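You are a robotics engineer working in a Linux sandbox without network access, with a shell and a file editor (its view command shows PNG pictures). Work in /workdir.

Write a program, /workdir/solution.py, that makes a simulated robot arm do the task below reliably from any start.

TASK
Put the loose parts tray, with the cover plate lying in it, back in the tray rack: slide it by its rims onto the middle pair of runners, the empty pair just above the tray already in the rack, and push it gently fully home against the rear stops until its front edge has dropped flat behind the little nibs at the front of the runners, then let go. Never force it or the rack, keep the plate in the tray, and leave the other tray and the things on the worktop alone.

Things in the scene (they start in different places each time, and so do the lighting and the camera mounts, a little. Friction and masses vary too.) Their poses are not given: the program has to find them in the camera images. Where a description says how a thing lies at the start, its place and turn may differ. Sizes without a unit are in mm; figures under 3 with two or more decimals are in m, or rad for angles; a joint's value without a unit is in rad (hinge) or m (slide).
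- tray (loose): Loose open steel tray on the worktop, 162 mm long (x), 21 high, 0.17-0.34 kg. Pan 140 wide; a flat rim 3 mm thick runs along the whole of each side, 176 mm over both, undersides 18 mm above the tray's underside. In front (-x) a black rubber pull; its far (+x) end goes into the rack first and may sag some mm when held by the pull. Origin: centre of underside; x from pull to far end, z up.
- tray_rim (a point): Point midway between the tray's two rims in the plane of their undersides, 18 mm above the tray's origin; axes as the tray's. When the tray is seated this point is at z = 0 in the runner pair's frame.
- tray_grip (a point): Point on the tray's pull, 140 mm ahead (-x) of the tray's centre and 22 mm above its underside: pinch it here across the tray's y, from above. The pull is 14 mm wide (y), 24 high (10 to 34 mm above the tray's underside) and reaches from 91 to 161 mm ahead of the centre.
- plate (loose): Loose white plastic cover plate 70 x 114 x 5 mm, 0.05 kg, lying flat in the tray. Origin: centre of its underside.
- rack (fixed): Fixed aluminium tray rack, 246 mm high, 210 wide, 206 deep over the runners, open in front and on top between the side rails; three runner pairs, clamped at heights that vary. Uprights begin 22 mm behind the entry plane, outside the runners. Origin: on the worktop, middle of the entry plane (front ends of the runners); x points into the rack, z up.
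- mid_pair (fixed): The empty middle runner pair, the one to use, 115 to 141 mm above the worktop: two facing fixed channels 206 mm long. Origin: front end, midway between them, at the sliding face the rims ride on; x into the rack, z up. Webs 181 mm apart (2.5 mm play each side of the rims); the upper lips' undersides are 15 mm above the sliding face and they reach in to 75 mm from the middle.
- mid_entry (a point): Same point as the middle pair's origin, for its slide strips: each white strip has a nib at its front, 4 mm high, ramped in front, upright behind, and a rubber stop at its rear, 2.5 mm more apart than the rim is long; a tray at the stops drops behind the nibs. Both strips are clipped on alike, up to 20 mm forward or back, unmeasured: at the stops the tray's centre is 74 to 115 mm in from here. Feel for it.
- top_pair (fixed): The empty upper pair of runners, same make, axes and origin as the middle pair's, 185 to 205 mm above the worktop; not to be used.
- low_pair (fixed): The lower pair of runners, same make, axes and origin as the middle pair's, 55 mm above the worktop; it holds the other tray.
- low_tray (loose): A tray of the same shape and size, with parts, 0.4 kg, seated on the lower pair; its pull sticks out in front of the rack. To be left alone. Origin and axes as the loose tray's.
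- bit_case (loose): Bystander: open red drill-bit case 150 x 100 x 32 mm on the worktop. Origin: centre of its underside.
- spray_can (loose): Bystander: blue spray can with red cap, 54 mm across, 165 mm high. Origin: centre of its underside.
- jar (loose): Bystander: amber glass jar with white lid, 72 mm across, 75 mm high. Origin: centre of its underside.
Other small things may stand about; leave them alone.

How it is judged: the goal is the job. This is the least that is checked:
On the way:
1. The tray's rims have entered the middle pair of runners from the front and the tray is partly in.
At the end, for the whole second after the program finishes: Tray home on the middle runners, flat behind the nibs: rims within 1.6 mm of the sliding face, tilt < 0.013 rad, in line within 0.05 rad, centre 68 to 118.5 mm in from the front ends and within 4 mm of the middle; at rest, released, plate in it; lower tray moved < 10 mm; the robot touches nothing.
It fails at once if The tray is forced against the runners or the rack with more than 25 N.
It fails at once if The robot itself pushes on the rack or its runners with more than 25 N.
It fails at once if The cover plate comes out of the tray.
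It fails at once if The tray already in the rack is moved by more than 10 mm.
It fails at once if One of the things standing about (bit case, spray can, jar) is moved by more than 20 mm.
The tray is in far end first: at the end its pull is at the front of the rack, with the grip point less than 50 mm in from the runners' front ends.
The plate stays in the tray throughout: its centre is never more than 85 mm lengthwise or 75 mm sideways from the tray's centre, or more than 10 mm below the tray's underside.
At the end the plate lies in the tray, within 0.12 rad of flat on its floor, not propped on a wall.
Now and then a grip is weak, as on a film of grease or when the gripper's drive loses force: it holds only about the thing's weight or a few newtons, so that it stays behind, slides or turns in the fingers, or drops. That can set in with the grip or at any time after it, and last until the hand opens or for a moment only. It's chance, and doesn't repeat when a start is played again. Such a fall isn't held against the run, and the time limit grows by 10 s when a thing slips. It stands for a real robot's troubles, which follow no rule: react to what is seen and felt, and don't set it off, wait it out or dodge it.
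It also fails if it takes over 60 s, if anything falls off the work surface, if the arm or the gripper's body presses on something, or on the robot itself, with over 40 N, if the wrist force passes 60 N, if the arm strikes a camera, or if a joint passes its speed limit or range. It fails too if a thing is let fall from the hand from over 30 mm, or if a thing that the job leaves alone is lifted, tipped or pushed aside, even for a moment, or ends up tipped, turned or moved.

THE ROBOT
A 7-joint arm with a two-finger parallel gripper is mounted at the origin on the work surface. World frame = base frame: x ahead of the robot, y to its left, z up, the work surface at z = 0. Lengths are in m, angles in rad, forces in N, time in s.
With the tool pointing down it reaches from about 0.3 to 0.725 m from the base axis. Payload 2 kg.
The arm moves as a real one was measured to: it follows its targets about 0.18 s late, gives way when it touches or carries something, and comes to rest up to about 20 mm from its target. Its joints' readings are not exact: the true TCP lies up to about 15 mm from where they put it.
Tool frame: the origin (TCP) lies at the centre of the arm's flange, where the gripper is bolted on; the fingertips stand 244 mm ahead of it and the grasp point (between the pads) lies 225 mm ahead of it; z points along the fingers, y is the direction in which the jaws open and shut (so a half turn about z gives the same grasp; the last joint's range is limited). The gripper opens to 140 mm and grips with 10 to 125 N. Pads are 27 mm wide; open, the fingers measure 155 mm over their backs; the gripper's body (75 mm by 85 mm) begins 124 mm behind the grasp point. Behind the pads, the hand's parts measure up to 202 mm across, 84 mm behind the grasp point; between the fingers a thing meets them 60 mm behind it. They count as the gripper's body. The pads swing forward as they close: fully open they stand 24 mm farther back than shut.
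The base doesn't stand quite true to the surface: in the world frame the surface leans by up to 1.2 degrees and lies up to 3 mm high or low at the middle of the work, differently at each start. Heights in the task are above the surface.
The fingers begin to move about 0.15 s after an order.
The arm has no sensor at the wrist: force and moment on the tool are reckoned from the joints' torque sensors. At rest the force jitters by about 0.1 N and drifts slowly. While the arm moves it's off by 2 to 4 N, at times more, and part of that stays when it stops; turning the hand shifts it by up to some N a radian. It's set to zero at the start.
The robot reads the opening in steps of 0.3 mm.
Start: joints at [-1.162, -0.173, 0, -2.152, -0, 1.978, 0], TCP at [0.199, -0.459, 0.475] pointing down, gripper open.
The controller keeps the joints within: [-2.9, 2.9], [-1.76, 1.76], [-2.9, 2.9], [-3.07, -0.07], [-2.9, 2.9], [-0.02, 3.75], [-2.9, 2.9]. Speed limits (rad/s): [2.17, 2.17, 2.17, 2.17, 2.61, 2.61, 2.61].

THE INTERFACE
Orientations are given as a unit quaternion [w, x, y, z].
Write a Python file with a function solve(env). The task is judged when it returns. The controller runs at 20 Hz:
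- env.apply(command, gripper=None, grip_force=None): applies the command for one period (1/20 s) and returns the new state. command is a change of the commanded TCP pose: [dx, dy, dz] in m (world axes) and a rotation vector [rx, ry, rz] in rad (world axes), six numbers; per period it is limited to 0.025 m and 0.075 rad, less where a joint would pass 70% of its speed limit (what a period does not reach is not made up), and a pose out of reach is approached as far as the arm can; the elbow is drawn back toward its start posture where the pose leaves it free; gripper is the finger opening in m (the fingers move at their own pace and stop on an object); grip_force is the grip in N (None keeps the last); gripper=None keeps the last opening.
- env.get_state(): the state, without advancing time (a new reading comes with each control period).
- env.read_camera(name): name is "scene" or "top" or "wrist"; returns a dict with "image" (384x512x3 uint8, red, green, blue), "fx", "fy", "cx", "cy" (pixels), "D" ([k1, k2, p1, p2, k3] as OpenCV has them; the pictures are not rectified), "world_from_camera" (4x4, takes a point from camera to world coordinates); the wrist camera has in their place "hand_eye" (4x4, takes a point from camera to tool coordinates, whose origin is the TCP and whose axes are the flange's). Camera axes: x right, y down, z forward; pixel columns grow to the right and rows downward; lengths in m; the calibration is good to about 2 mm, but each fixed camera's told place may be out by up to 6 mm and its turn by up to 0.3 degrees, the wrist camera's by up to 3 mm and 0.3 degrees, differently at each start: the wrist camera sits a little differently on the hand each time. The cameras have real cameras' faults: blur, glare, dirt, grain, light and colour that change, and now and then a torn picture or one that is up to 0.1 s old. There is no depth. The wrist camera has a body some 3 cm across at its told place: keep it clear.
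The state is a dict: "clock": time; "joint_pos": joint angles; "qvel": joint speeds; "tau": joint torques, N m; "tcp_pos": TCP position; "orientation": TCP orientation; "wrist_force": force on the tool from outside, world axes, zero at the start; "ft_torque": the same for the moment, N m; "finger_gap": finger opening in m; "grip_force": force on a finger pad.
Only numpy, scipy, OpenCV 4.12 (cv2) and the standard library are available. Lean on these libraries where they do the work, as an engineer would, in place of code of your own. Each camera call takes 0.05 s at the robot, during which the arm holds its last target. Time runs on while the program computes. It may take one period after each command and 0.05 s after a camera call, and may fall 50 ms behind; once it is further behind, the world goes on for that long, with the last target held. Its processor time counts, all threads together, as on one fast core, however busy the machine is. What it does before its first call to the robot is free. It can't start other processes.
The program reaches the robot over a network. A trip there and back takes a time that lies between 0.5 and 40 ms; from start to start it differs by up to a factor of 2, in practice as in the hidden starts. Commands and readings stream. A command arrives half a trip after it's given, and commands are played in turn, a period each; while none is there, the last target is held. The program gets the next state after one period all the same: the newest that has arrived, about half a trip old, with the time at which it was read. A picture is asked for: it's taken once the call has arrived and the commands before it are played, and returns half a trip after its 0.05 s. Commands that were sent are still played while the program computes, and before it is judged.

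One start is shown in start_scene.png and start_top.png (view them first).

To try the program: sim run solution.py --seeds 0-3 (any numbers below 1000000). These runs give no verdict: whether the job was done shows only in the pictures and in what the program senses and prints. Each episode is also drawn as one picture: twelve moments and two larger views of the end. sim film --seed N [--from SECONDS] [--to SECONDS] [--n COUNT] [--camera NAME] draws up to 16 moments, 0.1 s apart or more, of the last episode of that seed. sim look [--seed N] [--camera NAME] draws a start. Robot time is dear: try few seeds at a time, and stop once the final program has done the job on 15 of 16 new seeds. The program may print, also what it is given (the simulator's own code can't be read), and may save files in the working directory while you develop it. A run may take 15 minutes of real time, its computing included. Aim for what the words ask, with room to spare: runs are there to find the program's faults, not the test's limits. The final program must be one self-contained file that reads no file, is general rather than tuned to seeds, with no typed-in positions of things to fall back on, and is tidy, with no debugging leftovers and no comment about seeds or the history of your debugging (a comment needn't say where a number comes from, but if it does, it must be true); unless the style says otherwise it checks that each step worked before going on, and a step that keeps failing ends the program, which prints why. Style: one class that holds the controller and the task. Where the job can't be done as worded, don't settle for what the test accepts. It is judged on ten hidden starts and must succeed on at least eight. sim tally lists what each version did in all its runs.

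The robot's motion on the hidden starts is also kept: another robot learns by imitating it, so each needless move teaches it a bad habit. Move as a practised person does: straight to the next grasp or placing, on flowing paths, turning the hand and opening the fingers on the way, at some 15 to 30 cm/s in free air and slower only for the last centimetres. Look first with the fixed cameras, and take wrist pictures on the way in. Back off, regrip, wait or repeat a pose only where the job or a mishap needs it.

View /workdir/start_scene.png

View /workdir/start_top.png

```bash
cd /workdir; ls -la; sim --help; sim run --help; sim look --help; sim film --help; nproc; python3 -c "import cv2,scipy,numpy;print(cv2.__version__,scipy.__version__,numpy.__version__)"; pip list 2>/dev/null
```

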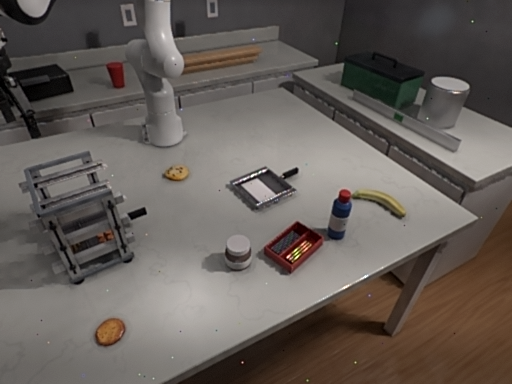

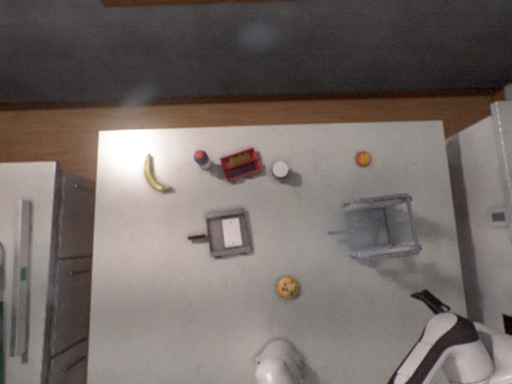

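```text
total 524
drwxr-xr-x  3 agent agent   4096 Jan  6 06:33 .
drwxr-xr-x 23 root  root    4096 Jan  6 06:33 ..
drwxr-xr-x  2 agent agent   4096 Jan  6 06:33 pics
-rw-r--r--  1 agent agent 255823 Jan  1  1970 start_scene.png
-rw-r--r--  1 agent agent 262696 Jan  1  1970 start_top.png
usage: sim [-h] {run,look,film,tally} ...

positional arguments:
  {run,look,film,tally}

options:
  -h, --help            show this help message and exit
usage: sim run [-h] [--seeds SEEDS] [--film] program

positional arguments:
  program

options:
  -h, --help     show this help message and exit
  --seeds SEEDS
  --film
usage: sim look [-h] [--seed SEED] [--camera CAMERA]

options:
  -h, --help       show this help message and exit
  --seed SEED
  --camera CAMERA
usage: sim film [-h] [--seed SEED] [--from START] [--to STOP] [--n N]
                [--camera CAMERA]

options:
  -h, --help       show this help message and exit
  --seed SEED
  --from START
  --to STOP
  --n N
  --camera CAMERA
4
4.12.0 1.16.1 2.3.5
```

```bash
cd /workdir; for s in 0 1 2; do sim look --seed $s; done; sim look --seed 0 --camera wrist; ls pics; sim tally
```

```text
picture: /workdir/pics/look_1.png
picture: /workdir/pics/look_2.png
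picture: /workdir/pics/look_3.png
picture: /workdir/pics/look_4.png
look_1.png
look_2.png
look_3.png
look_4.png
no runs yet
```

View /workdir/pics/look_1.png

View /workdir/pics/look_2.png

View /workdir/pics/look_4.png

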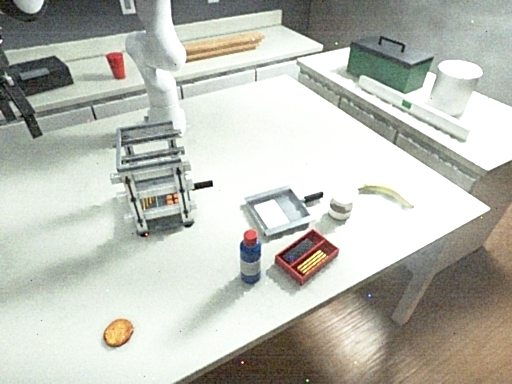

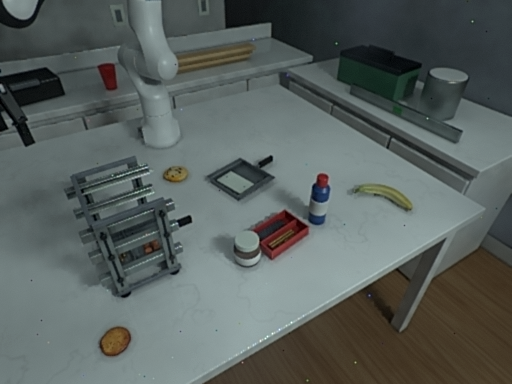

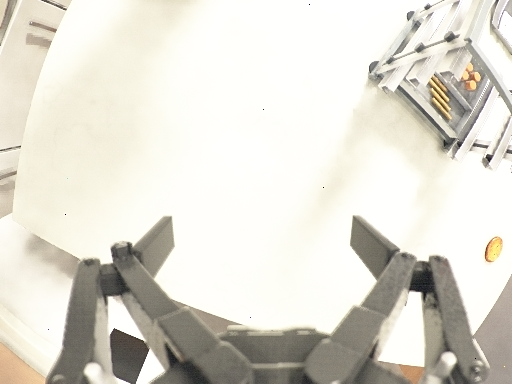

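```bash
cd /workdir; mkdir -p data dev; cat > dev/cap0.py <<'E'
import pickle, time, numpy as np, os
def solve(env):
    s=env.get_state()
    d={'state':s}
    for c in ('scene','top','wrist'):
        d[c]=env.read_camera(c)
    d['top2']=env.read_camera('top'); d['scene2']=env.read_camera('scene')
    n=len([f for f in os.listdir('/workdir/data') if f.startswith('s0_')])
    pickle.dump(d,open('/workdir/data/s0_%d_%d.pkl'%(n,int(abs(d['top']['world_from_camera'][0,3])*1e6)),'wb'))
    np.set_printoptions(precision=4,suppress=True)
    print(s)
    for c in ('scene','top','wrist'):
        print(c,{k:v for k,v in d[c].items() if k!='image'})
E
sim run dev/cap0.py --seeds 0-1; ls data
```

```text
seed 0: ran (1.68 s)
  peaks (forces smoothed over 0.04 s; joint_speed as a share of its limit): {'wrist_N': 0.05, 'joint_speed': 0.0}
  printed:
    {'clock': 0.0, 'joint_pos': array([-1.162 , -0.1737,  0.    , -2.1554, -0.    ,  1.9784,  0.    ]), 'qvel': array([-0.003 , -0.001 , -0.0024,  0.0002,  0.0016,  0.0042,  0.0004]), 'tau': array([ -0.1168, -25.5136,  -0.3305,  24.4613,   0.6554,   2.7339,
             0.0185]), 'tcp_pos': array([ 0.1985, -0.4581,  0.4735]), 'orientation': array([-0.0009,  0.8359, -0.5489, -0.0014]), 'wrist_force': array([0., 0., 0.]), 'ft_torque': array([-0.0016, -0.001 , -0.0024]), 'grip_force': 0.0, 'finger_gap': 0.14005800000000002}
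    scene {'fx': 348.8213333333333, 'fy': 348.8213333333333, 'cx': 255.5, 'cy': 191.5, 'D': array([-0.05,  0.06,  0.  ,  0.  ,  0.  ]), 'world_from_camera': array([[ 0.4937,  0.5726, -0.6544,  1.2713],
           [ 0.8695, -0.3139,  0.3813, -0.3135],
           [ 0.0129, -0.7573, -0.6529,  0.7729],
           [ 0.    ,  0.    ,  0.    ,  1.    ]])}
    top {'fx': 313.44800000000004, 'fy': 313.03200000000004, 'cx': 255.484, 'cy': 190.44400000000002, 'D': array([-0.0513,  0.063 , -0.0003,  0.0013, -0.0217]), 'world_from_camera': array([[-0.0073, -0.989 ,  0.1476,  0.4765],
           [-0.9999,  0.0086,  0.008 ,  0.0346],
           [-0.0092, -0.1475, -0.989 ,  1.2697],
           [ 0.    ,  0.    ,  0.    ,  1.    ]])}
    wrist {'fx': 274.0, 'fy': 273.728, 'cx': 255.5, 'cy': 191.5, 'D': array([-0.1885,  0.02  ,  0.    ,  0.    ,  0.    ]), 'hand_eye': array([[-0.0001,  0.9729,  0.2312, -0.0766],
           [-1.    , -0.    , -0.0001,  0.0044],
           [-0.0001, -0.2312,  0.9729,  0.0201],
           [ 0.    ,  0.    ,  0.    ,  1.    ]])}
seed 1: ran (1.65 s)
  peaks (forces smoothed over 0.04 s; joint_speed as a share of its limit): {'wrist_N': 0.11, 'joint_speed': 0.0}
  printed:
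    {'clock': 0.0, 'joint_pos': array([-1.162 , -0.1737,  0.    , -2.1554,  0.    ,  1.9784, -0.    ]), 'qvel': array([-0.0024, -0.0001,  0.0033,  0.0027,  0.0021,  0.003 ,  0.0015]), 'tau': array([  0.3976, -25.6422,   0.2746,  24.445 ,   0.6812,   2.7247,
             0.0167]), 'tcp_pos': array([ 0.1985, -0.4581,  0.4735]), 'orientation': array([-0.0009,  0.8359, -0.5489, -0.0014]), 'wrist_force': array([0., 0., 0.]), 'ft_torque': array([ 0.0024, -0.0054,  0.0016]), 'grip_force': 0.0, 'finger_gap': 0.14005800000000002}
    scene {'fx': 348.8213333333333, 'fy': 348.8213333333333, 'cx': 255.5, 'cy': 191.5, 'D': array([-0.05,  0.06,  0.  ,  0.  ,  0.  ]), 'world_from_camera': array([[ 0.5196,  0.5277, -0.6719,  1.2859],
           [ 0.8544, -0.3225,  0.4075, -0.3255],
           [-0.0017, -0.7858, -0.6184,  0.7258],
           [ 0.    ,  0.    ,  0.    ,  1.    ]])}
    top {'fx': 313.44800000000004, 'fy': 313.03200000000004, 'cx': 255.484, 'cy': 190.44400000000002, 'D': array([-0.0513,  0.063 , -0.0003,  0.0013, -0.0217]), 'world_from_camera': array([[-0.02  , -0.9899,  0.1403,  0.4799],
           [-0.9998,  0.0201, -0.0004,  0.0607],
           [-0.0024, -0.1402, -0.9901,  1.2908],
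           [ 0.    ,  0.    ,  0.    ,  1.    ]])}
    wrist {'fx': 274.0, 'fy': 273.728, 'cx': 255.5, 'cy': 191.5, 'D': array([-0.1885,  0.02  ,  0.    ,  0.    ,  0.    ]), 'hand_eye': array([[-0.0001,  0.9729,  0.2312, -0.0766],
           [-1.    , -0.    , -0.0001,  0.0044],
           [-0.0001, -0.2312,  0.9729,  0.0201],
           [ 0.    ,  0.    ,  0.    ,  1.    ]])}
2 run
s0_0_476479.pkl
s0_1_479898.pkl
```

```bash
cd /workdir; sed -i '/print/d;/for c in (.scene.,.top.,.wrist.):$/{x;s/^/x/;/xx/{x;d};x}' dev/cap0.py; cat dev/cap0.py; for s in 2 3 4 5 6 7 8 9 10 11; do sim run dev/cap0.py --seeds $s | head -1; done; ls data
cat > dev/sheet.py <<'E'
import pickle,glob,cv2,numpy as np
fs=sorted(glob.glob('data/s0_*'),key=lambda f:int(f.split('_')[1]))
for c in ('top','scene','wrist'):
    ims=[pickle.load(open(f,'rb'))[c]['image'] for f in fs]
    if c=='top': ims=[cv2.resize(i[110:350,130:450],(512,384),interpolation=cv2.INTER_CUBIC) for i in ims]
    cv2.imwrite(f'pics/sheet_{c}.png',np.vstack([np.hstack(ims[i:i+4]) for i in range(0,12,4)])[...,::-1])
E
python3 dev/sheet.py
```

```text
import pickle, time, numpy as np, os
def solve(env):
    s=env.get_state()
    d={'state':s}
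    for c in ('scene','top','wrist'):
        d[c]=env.read_camera(c)
    d['top2']=env.read_camera('top'); d['scene2']=env.read_camera('scene')
    n=len([f for f in os.listdir('/workdir/data') if f.startswith('s0_')])
    pickle.dump(d,open('/workdir/data/s0_%d_%d.pkl'%(n,int(abs(d['top']['world_from_camera'][0,3])*1e6)),'wb'))
seed 2: ran (1.68 s)
seed 3: ran (1.64 s)
seed 4: ran (1.64 s)
seed 5: ran (1.67 s)
seed 6: ran (1.68 s)
seed 7: ran (1.66 s)
seed 8: ran (1.62 s)
seed 9: ran (1.67 s)
seed 10: ran (1.67 s)
seed 11: ran (1.64 s)
s0_0_476479.pkl
s0_10_513021.pkl
s0_11_455420.pkl
s0_1_479898.pkl
s0_2_465414.pkl
s0_3_457355.pkl
s0_4_474803.pkl
s0_5_468960.pkl
s0_6_513955.pkl
s0_7_443413.pkl
s0_8_499427.pkl
s0_9_486295.pkl
```

View /workdir/pics/sheet_top.png

View /workdir/pics/sheet_scene.png

View /workdir/pics/sheet_wrist.png

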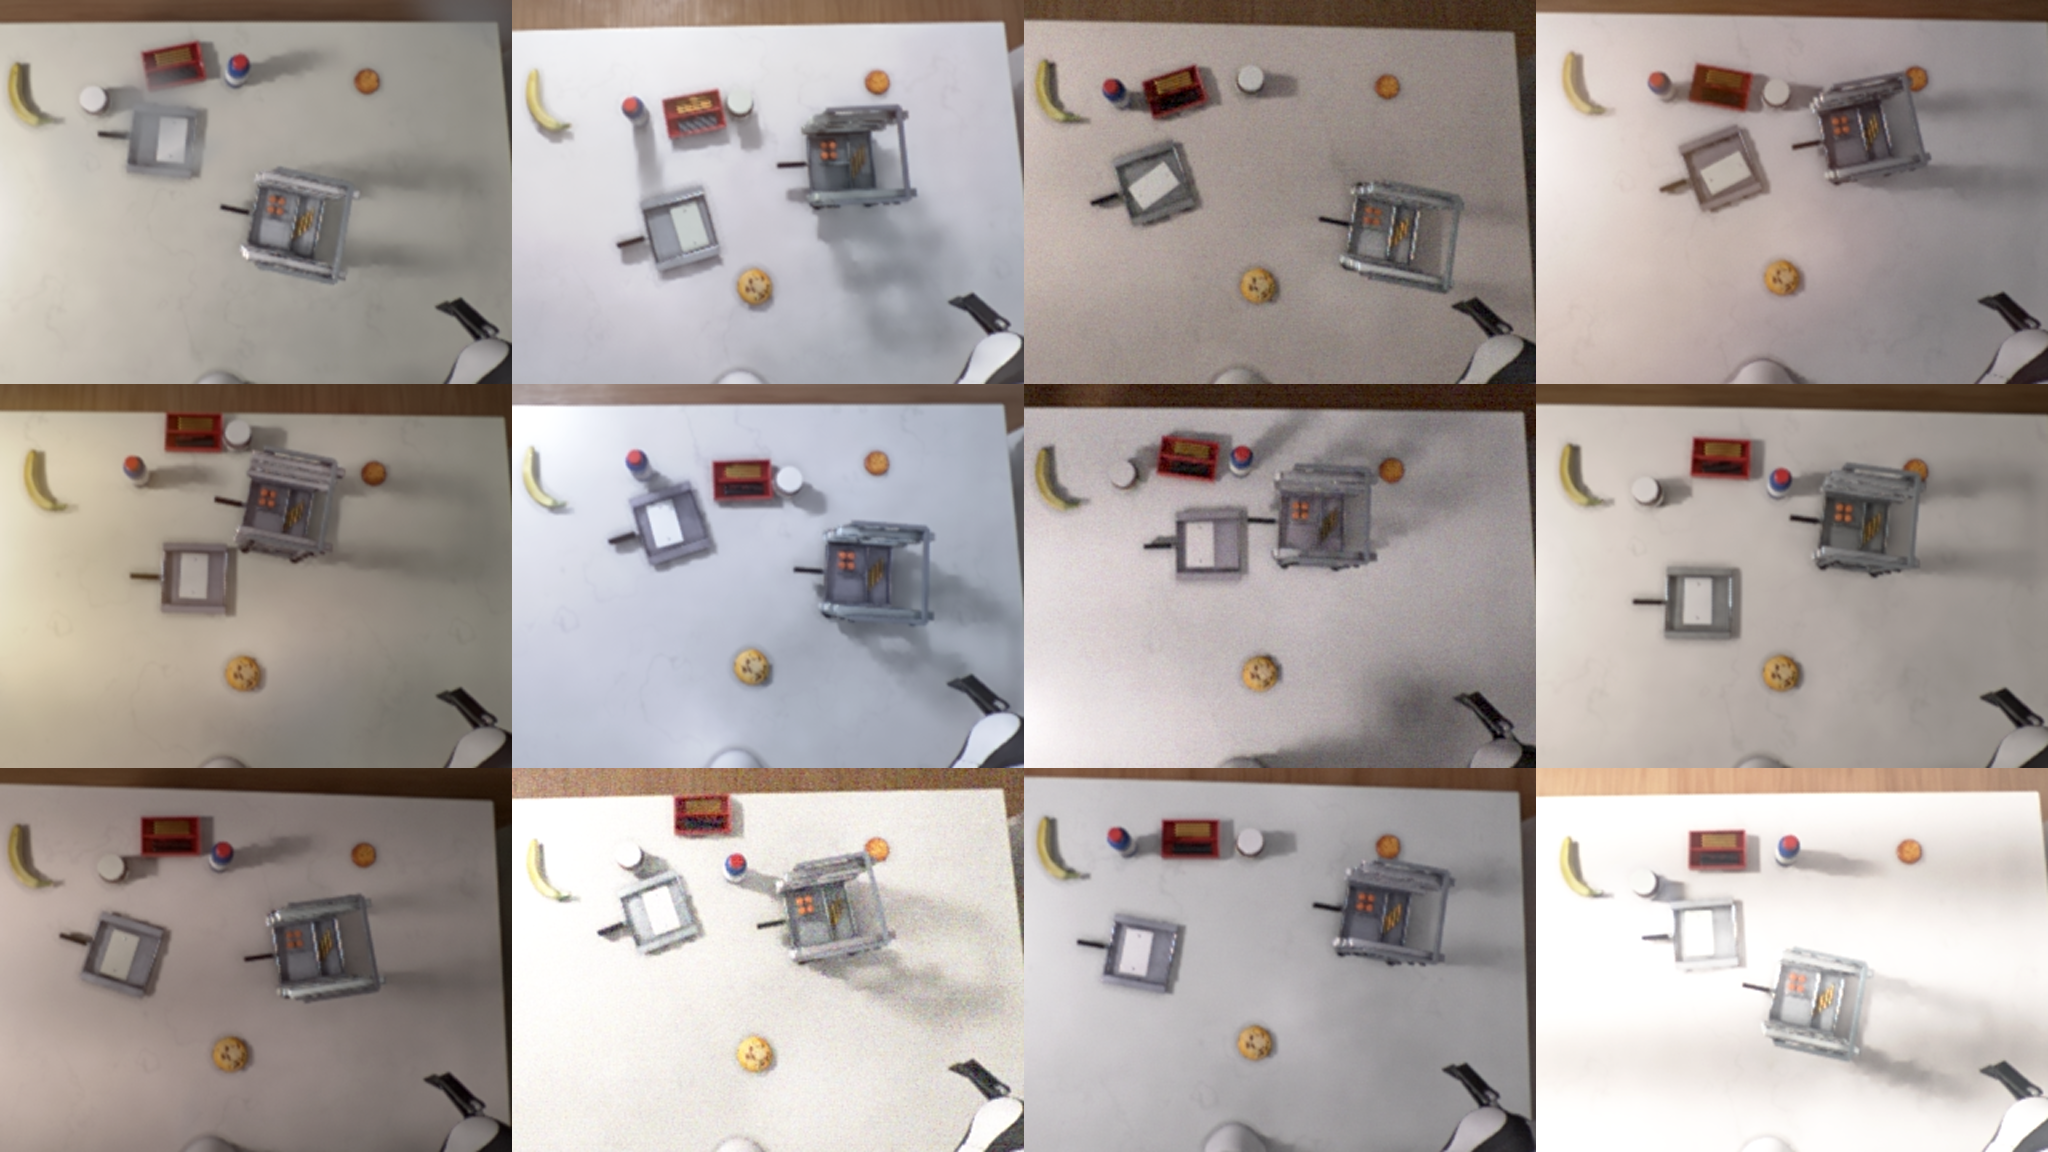

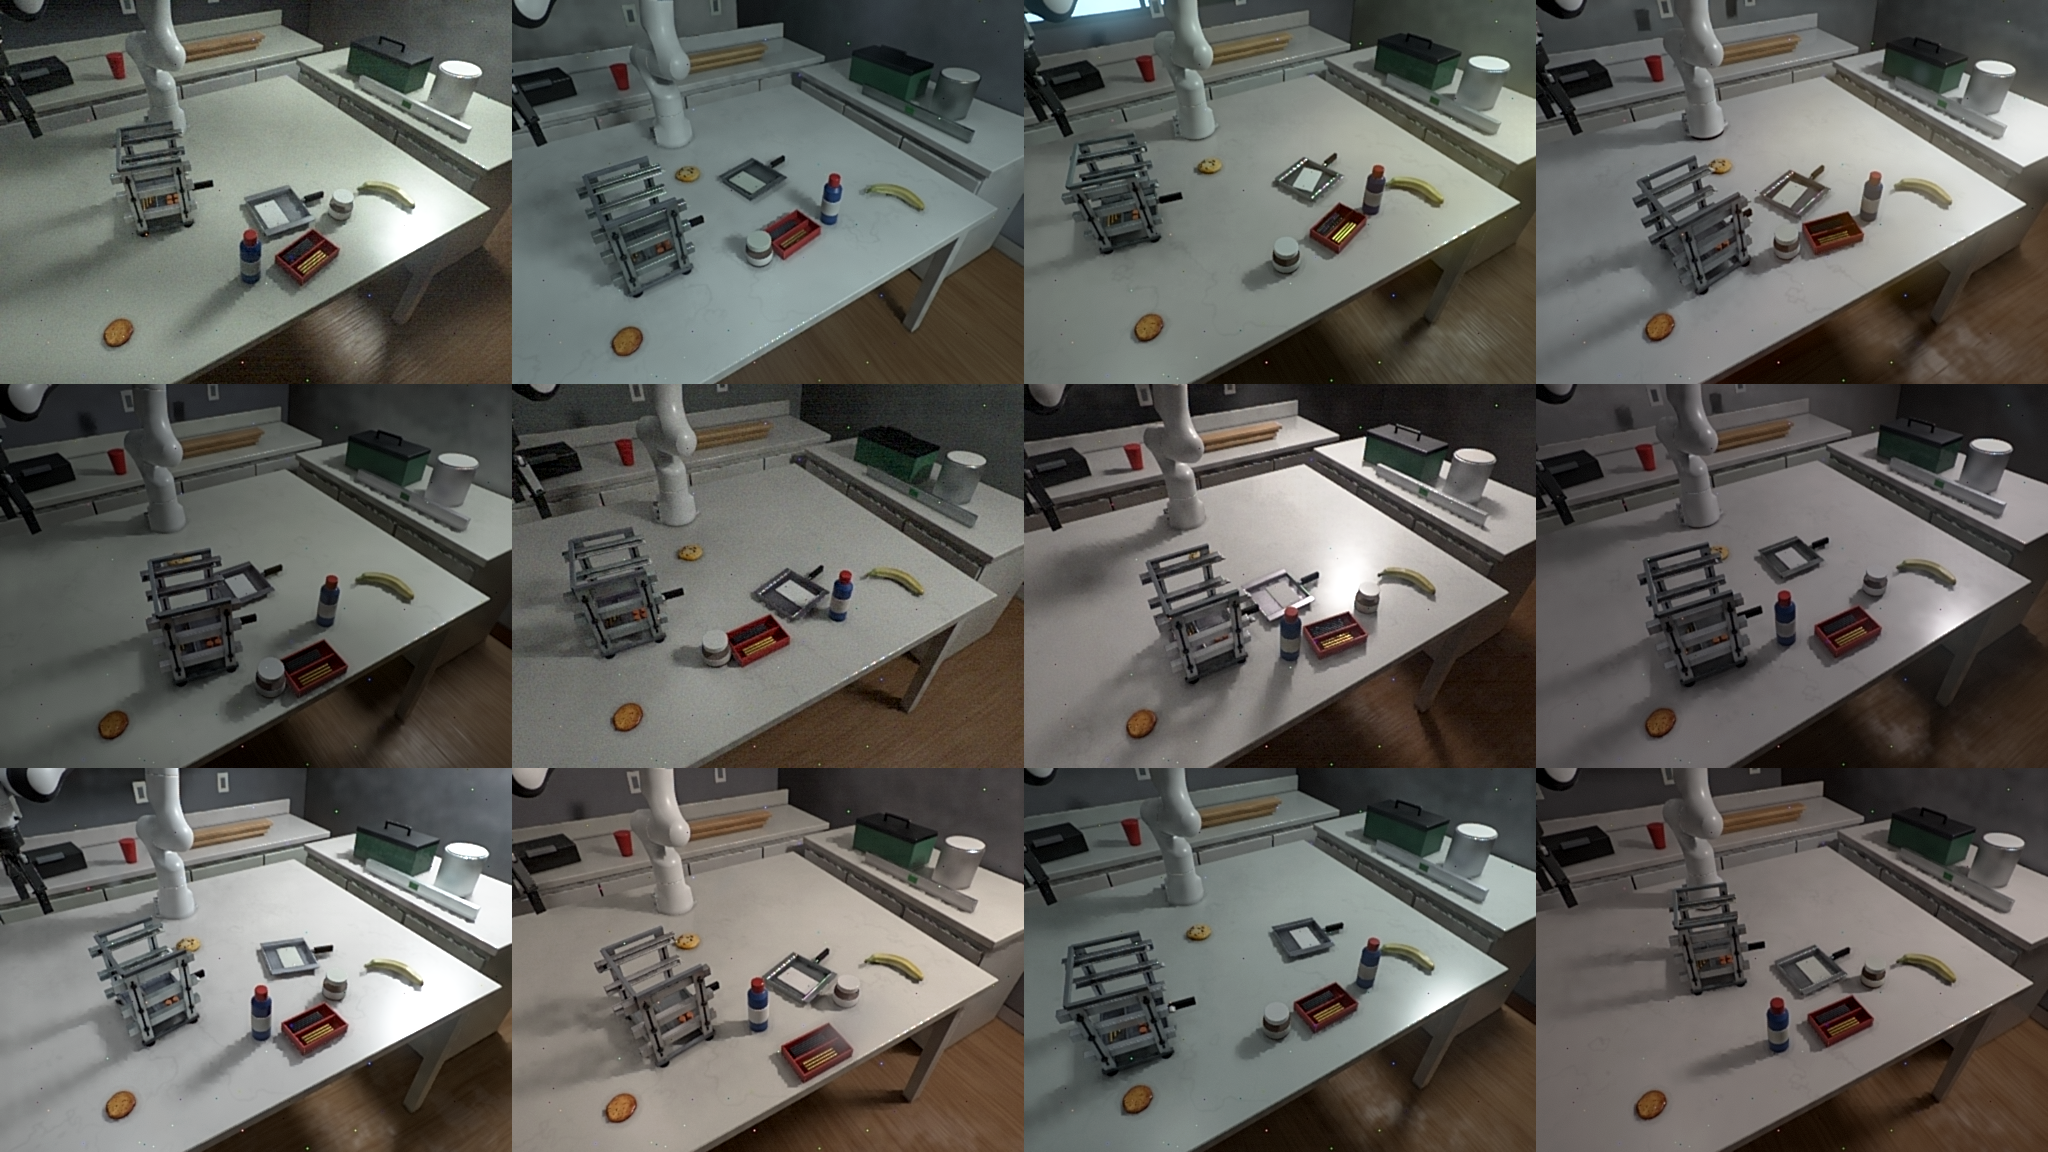

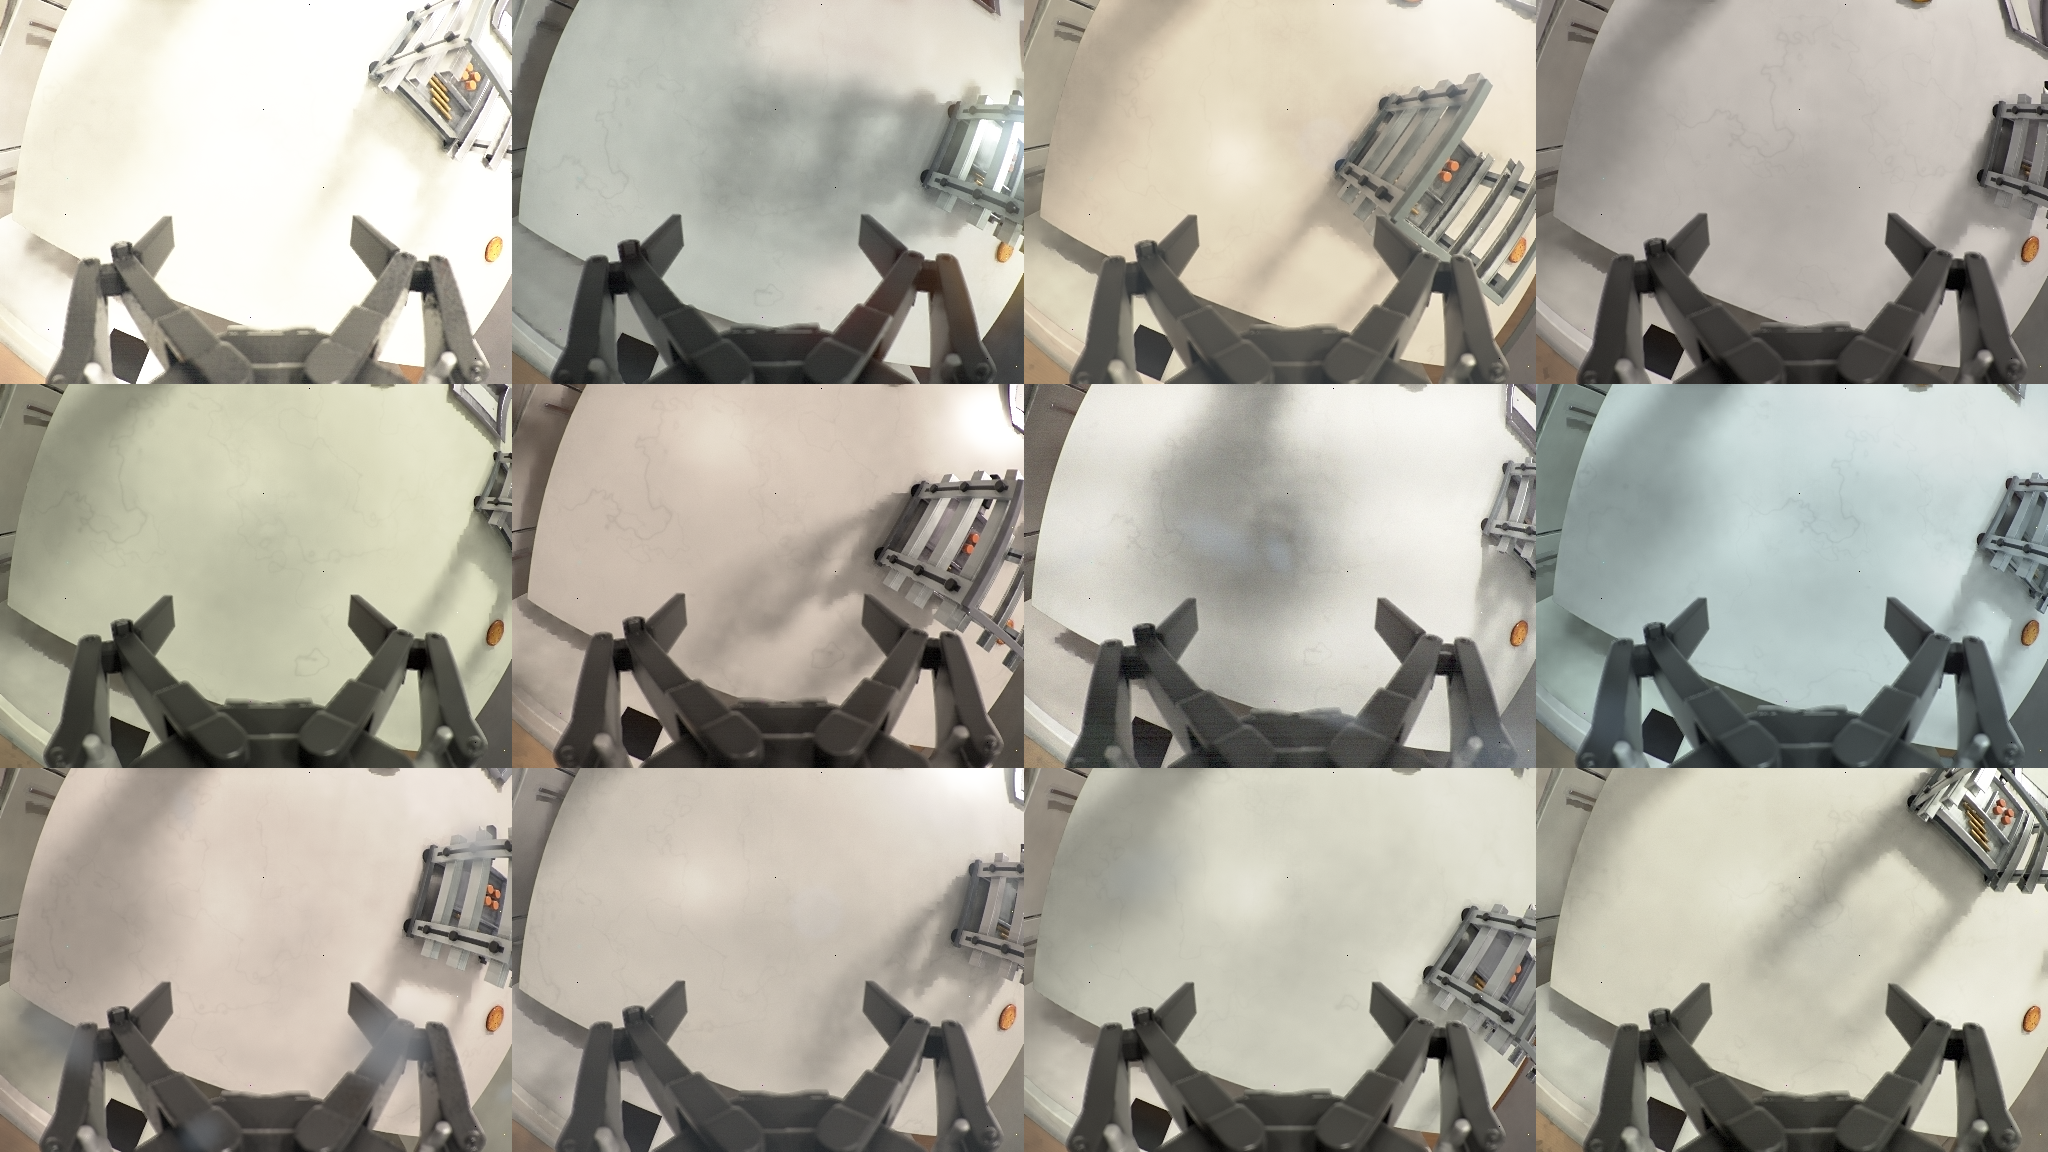

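```bash
cd /workdir; cat > dev/common.py <<'E'
import pickle,glob,cv2,numpy as np
def load0(s): return pickle.load(open(glob.glob(f'/workdir/data/s0_{s}_*')[0],'rb'))
def proj(c,T,P):
    q=(P-T[:3,3])@T[:3,:3]; x=q[...,0]/q[...,2]; y=q[...,1]/q[...,2]; r=x*x+y*y
    k1,k2,p1,p2,k3=c['D']; f=1+r*(k1+r*(k2+r*k3))
    return np.stack([c['fx']*(x*f+2*p1*x*y+p2*(r+2*x*x))+c['cx'],c['fy']*(y*f+p1*(r+2*y*y)+2*p2*x*y)+c['cy']],-1)
E
cat > dev/ortho.py <<'E'
import sys; sys.path.insert(0,'dev')
from common import *
out=[]
for s in (1,2,6,8):
    c=load0(s)['top']
    X,Y=np.meshgrid(0.9-np.arange(700)*.001,0.5-np.arange(1000)*.001,indexing='ij')
    uv=proj(c,c['world_from_camera'],np.stack([X,Y,X*0+.04],-1)).astype('f4')
    im=cv2.remap(c['image'],uv[...,0],uv[...,1],cv2.INTER_CUBIC)
    for i in range(0,1000,100):
        im[:,i]=(0,255,0); cv2.putText(im,'%.1f'%(.5-i/1000),(i,15),0,.5,(255,255,0))
        if i<700: im[i]=(0,255,0); cv2.putText(im,'%.1f'%(.9-i/1000),(0,i),0,.5,(255,255,0))
    out.append(im)
cv2.imwrite('pics/o.png',np.vstack([np.hstack(out[:2]),np.hstack(out[2:])])[...,::-1])
E
python3 dev/ortho.py
```

View /workdir/pics/o.png

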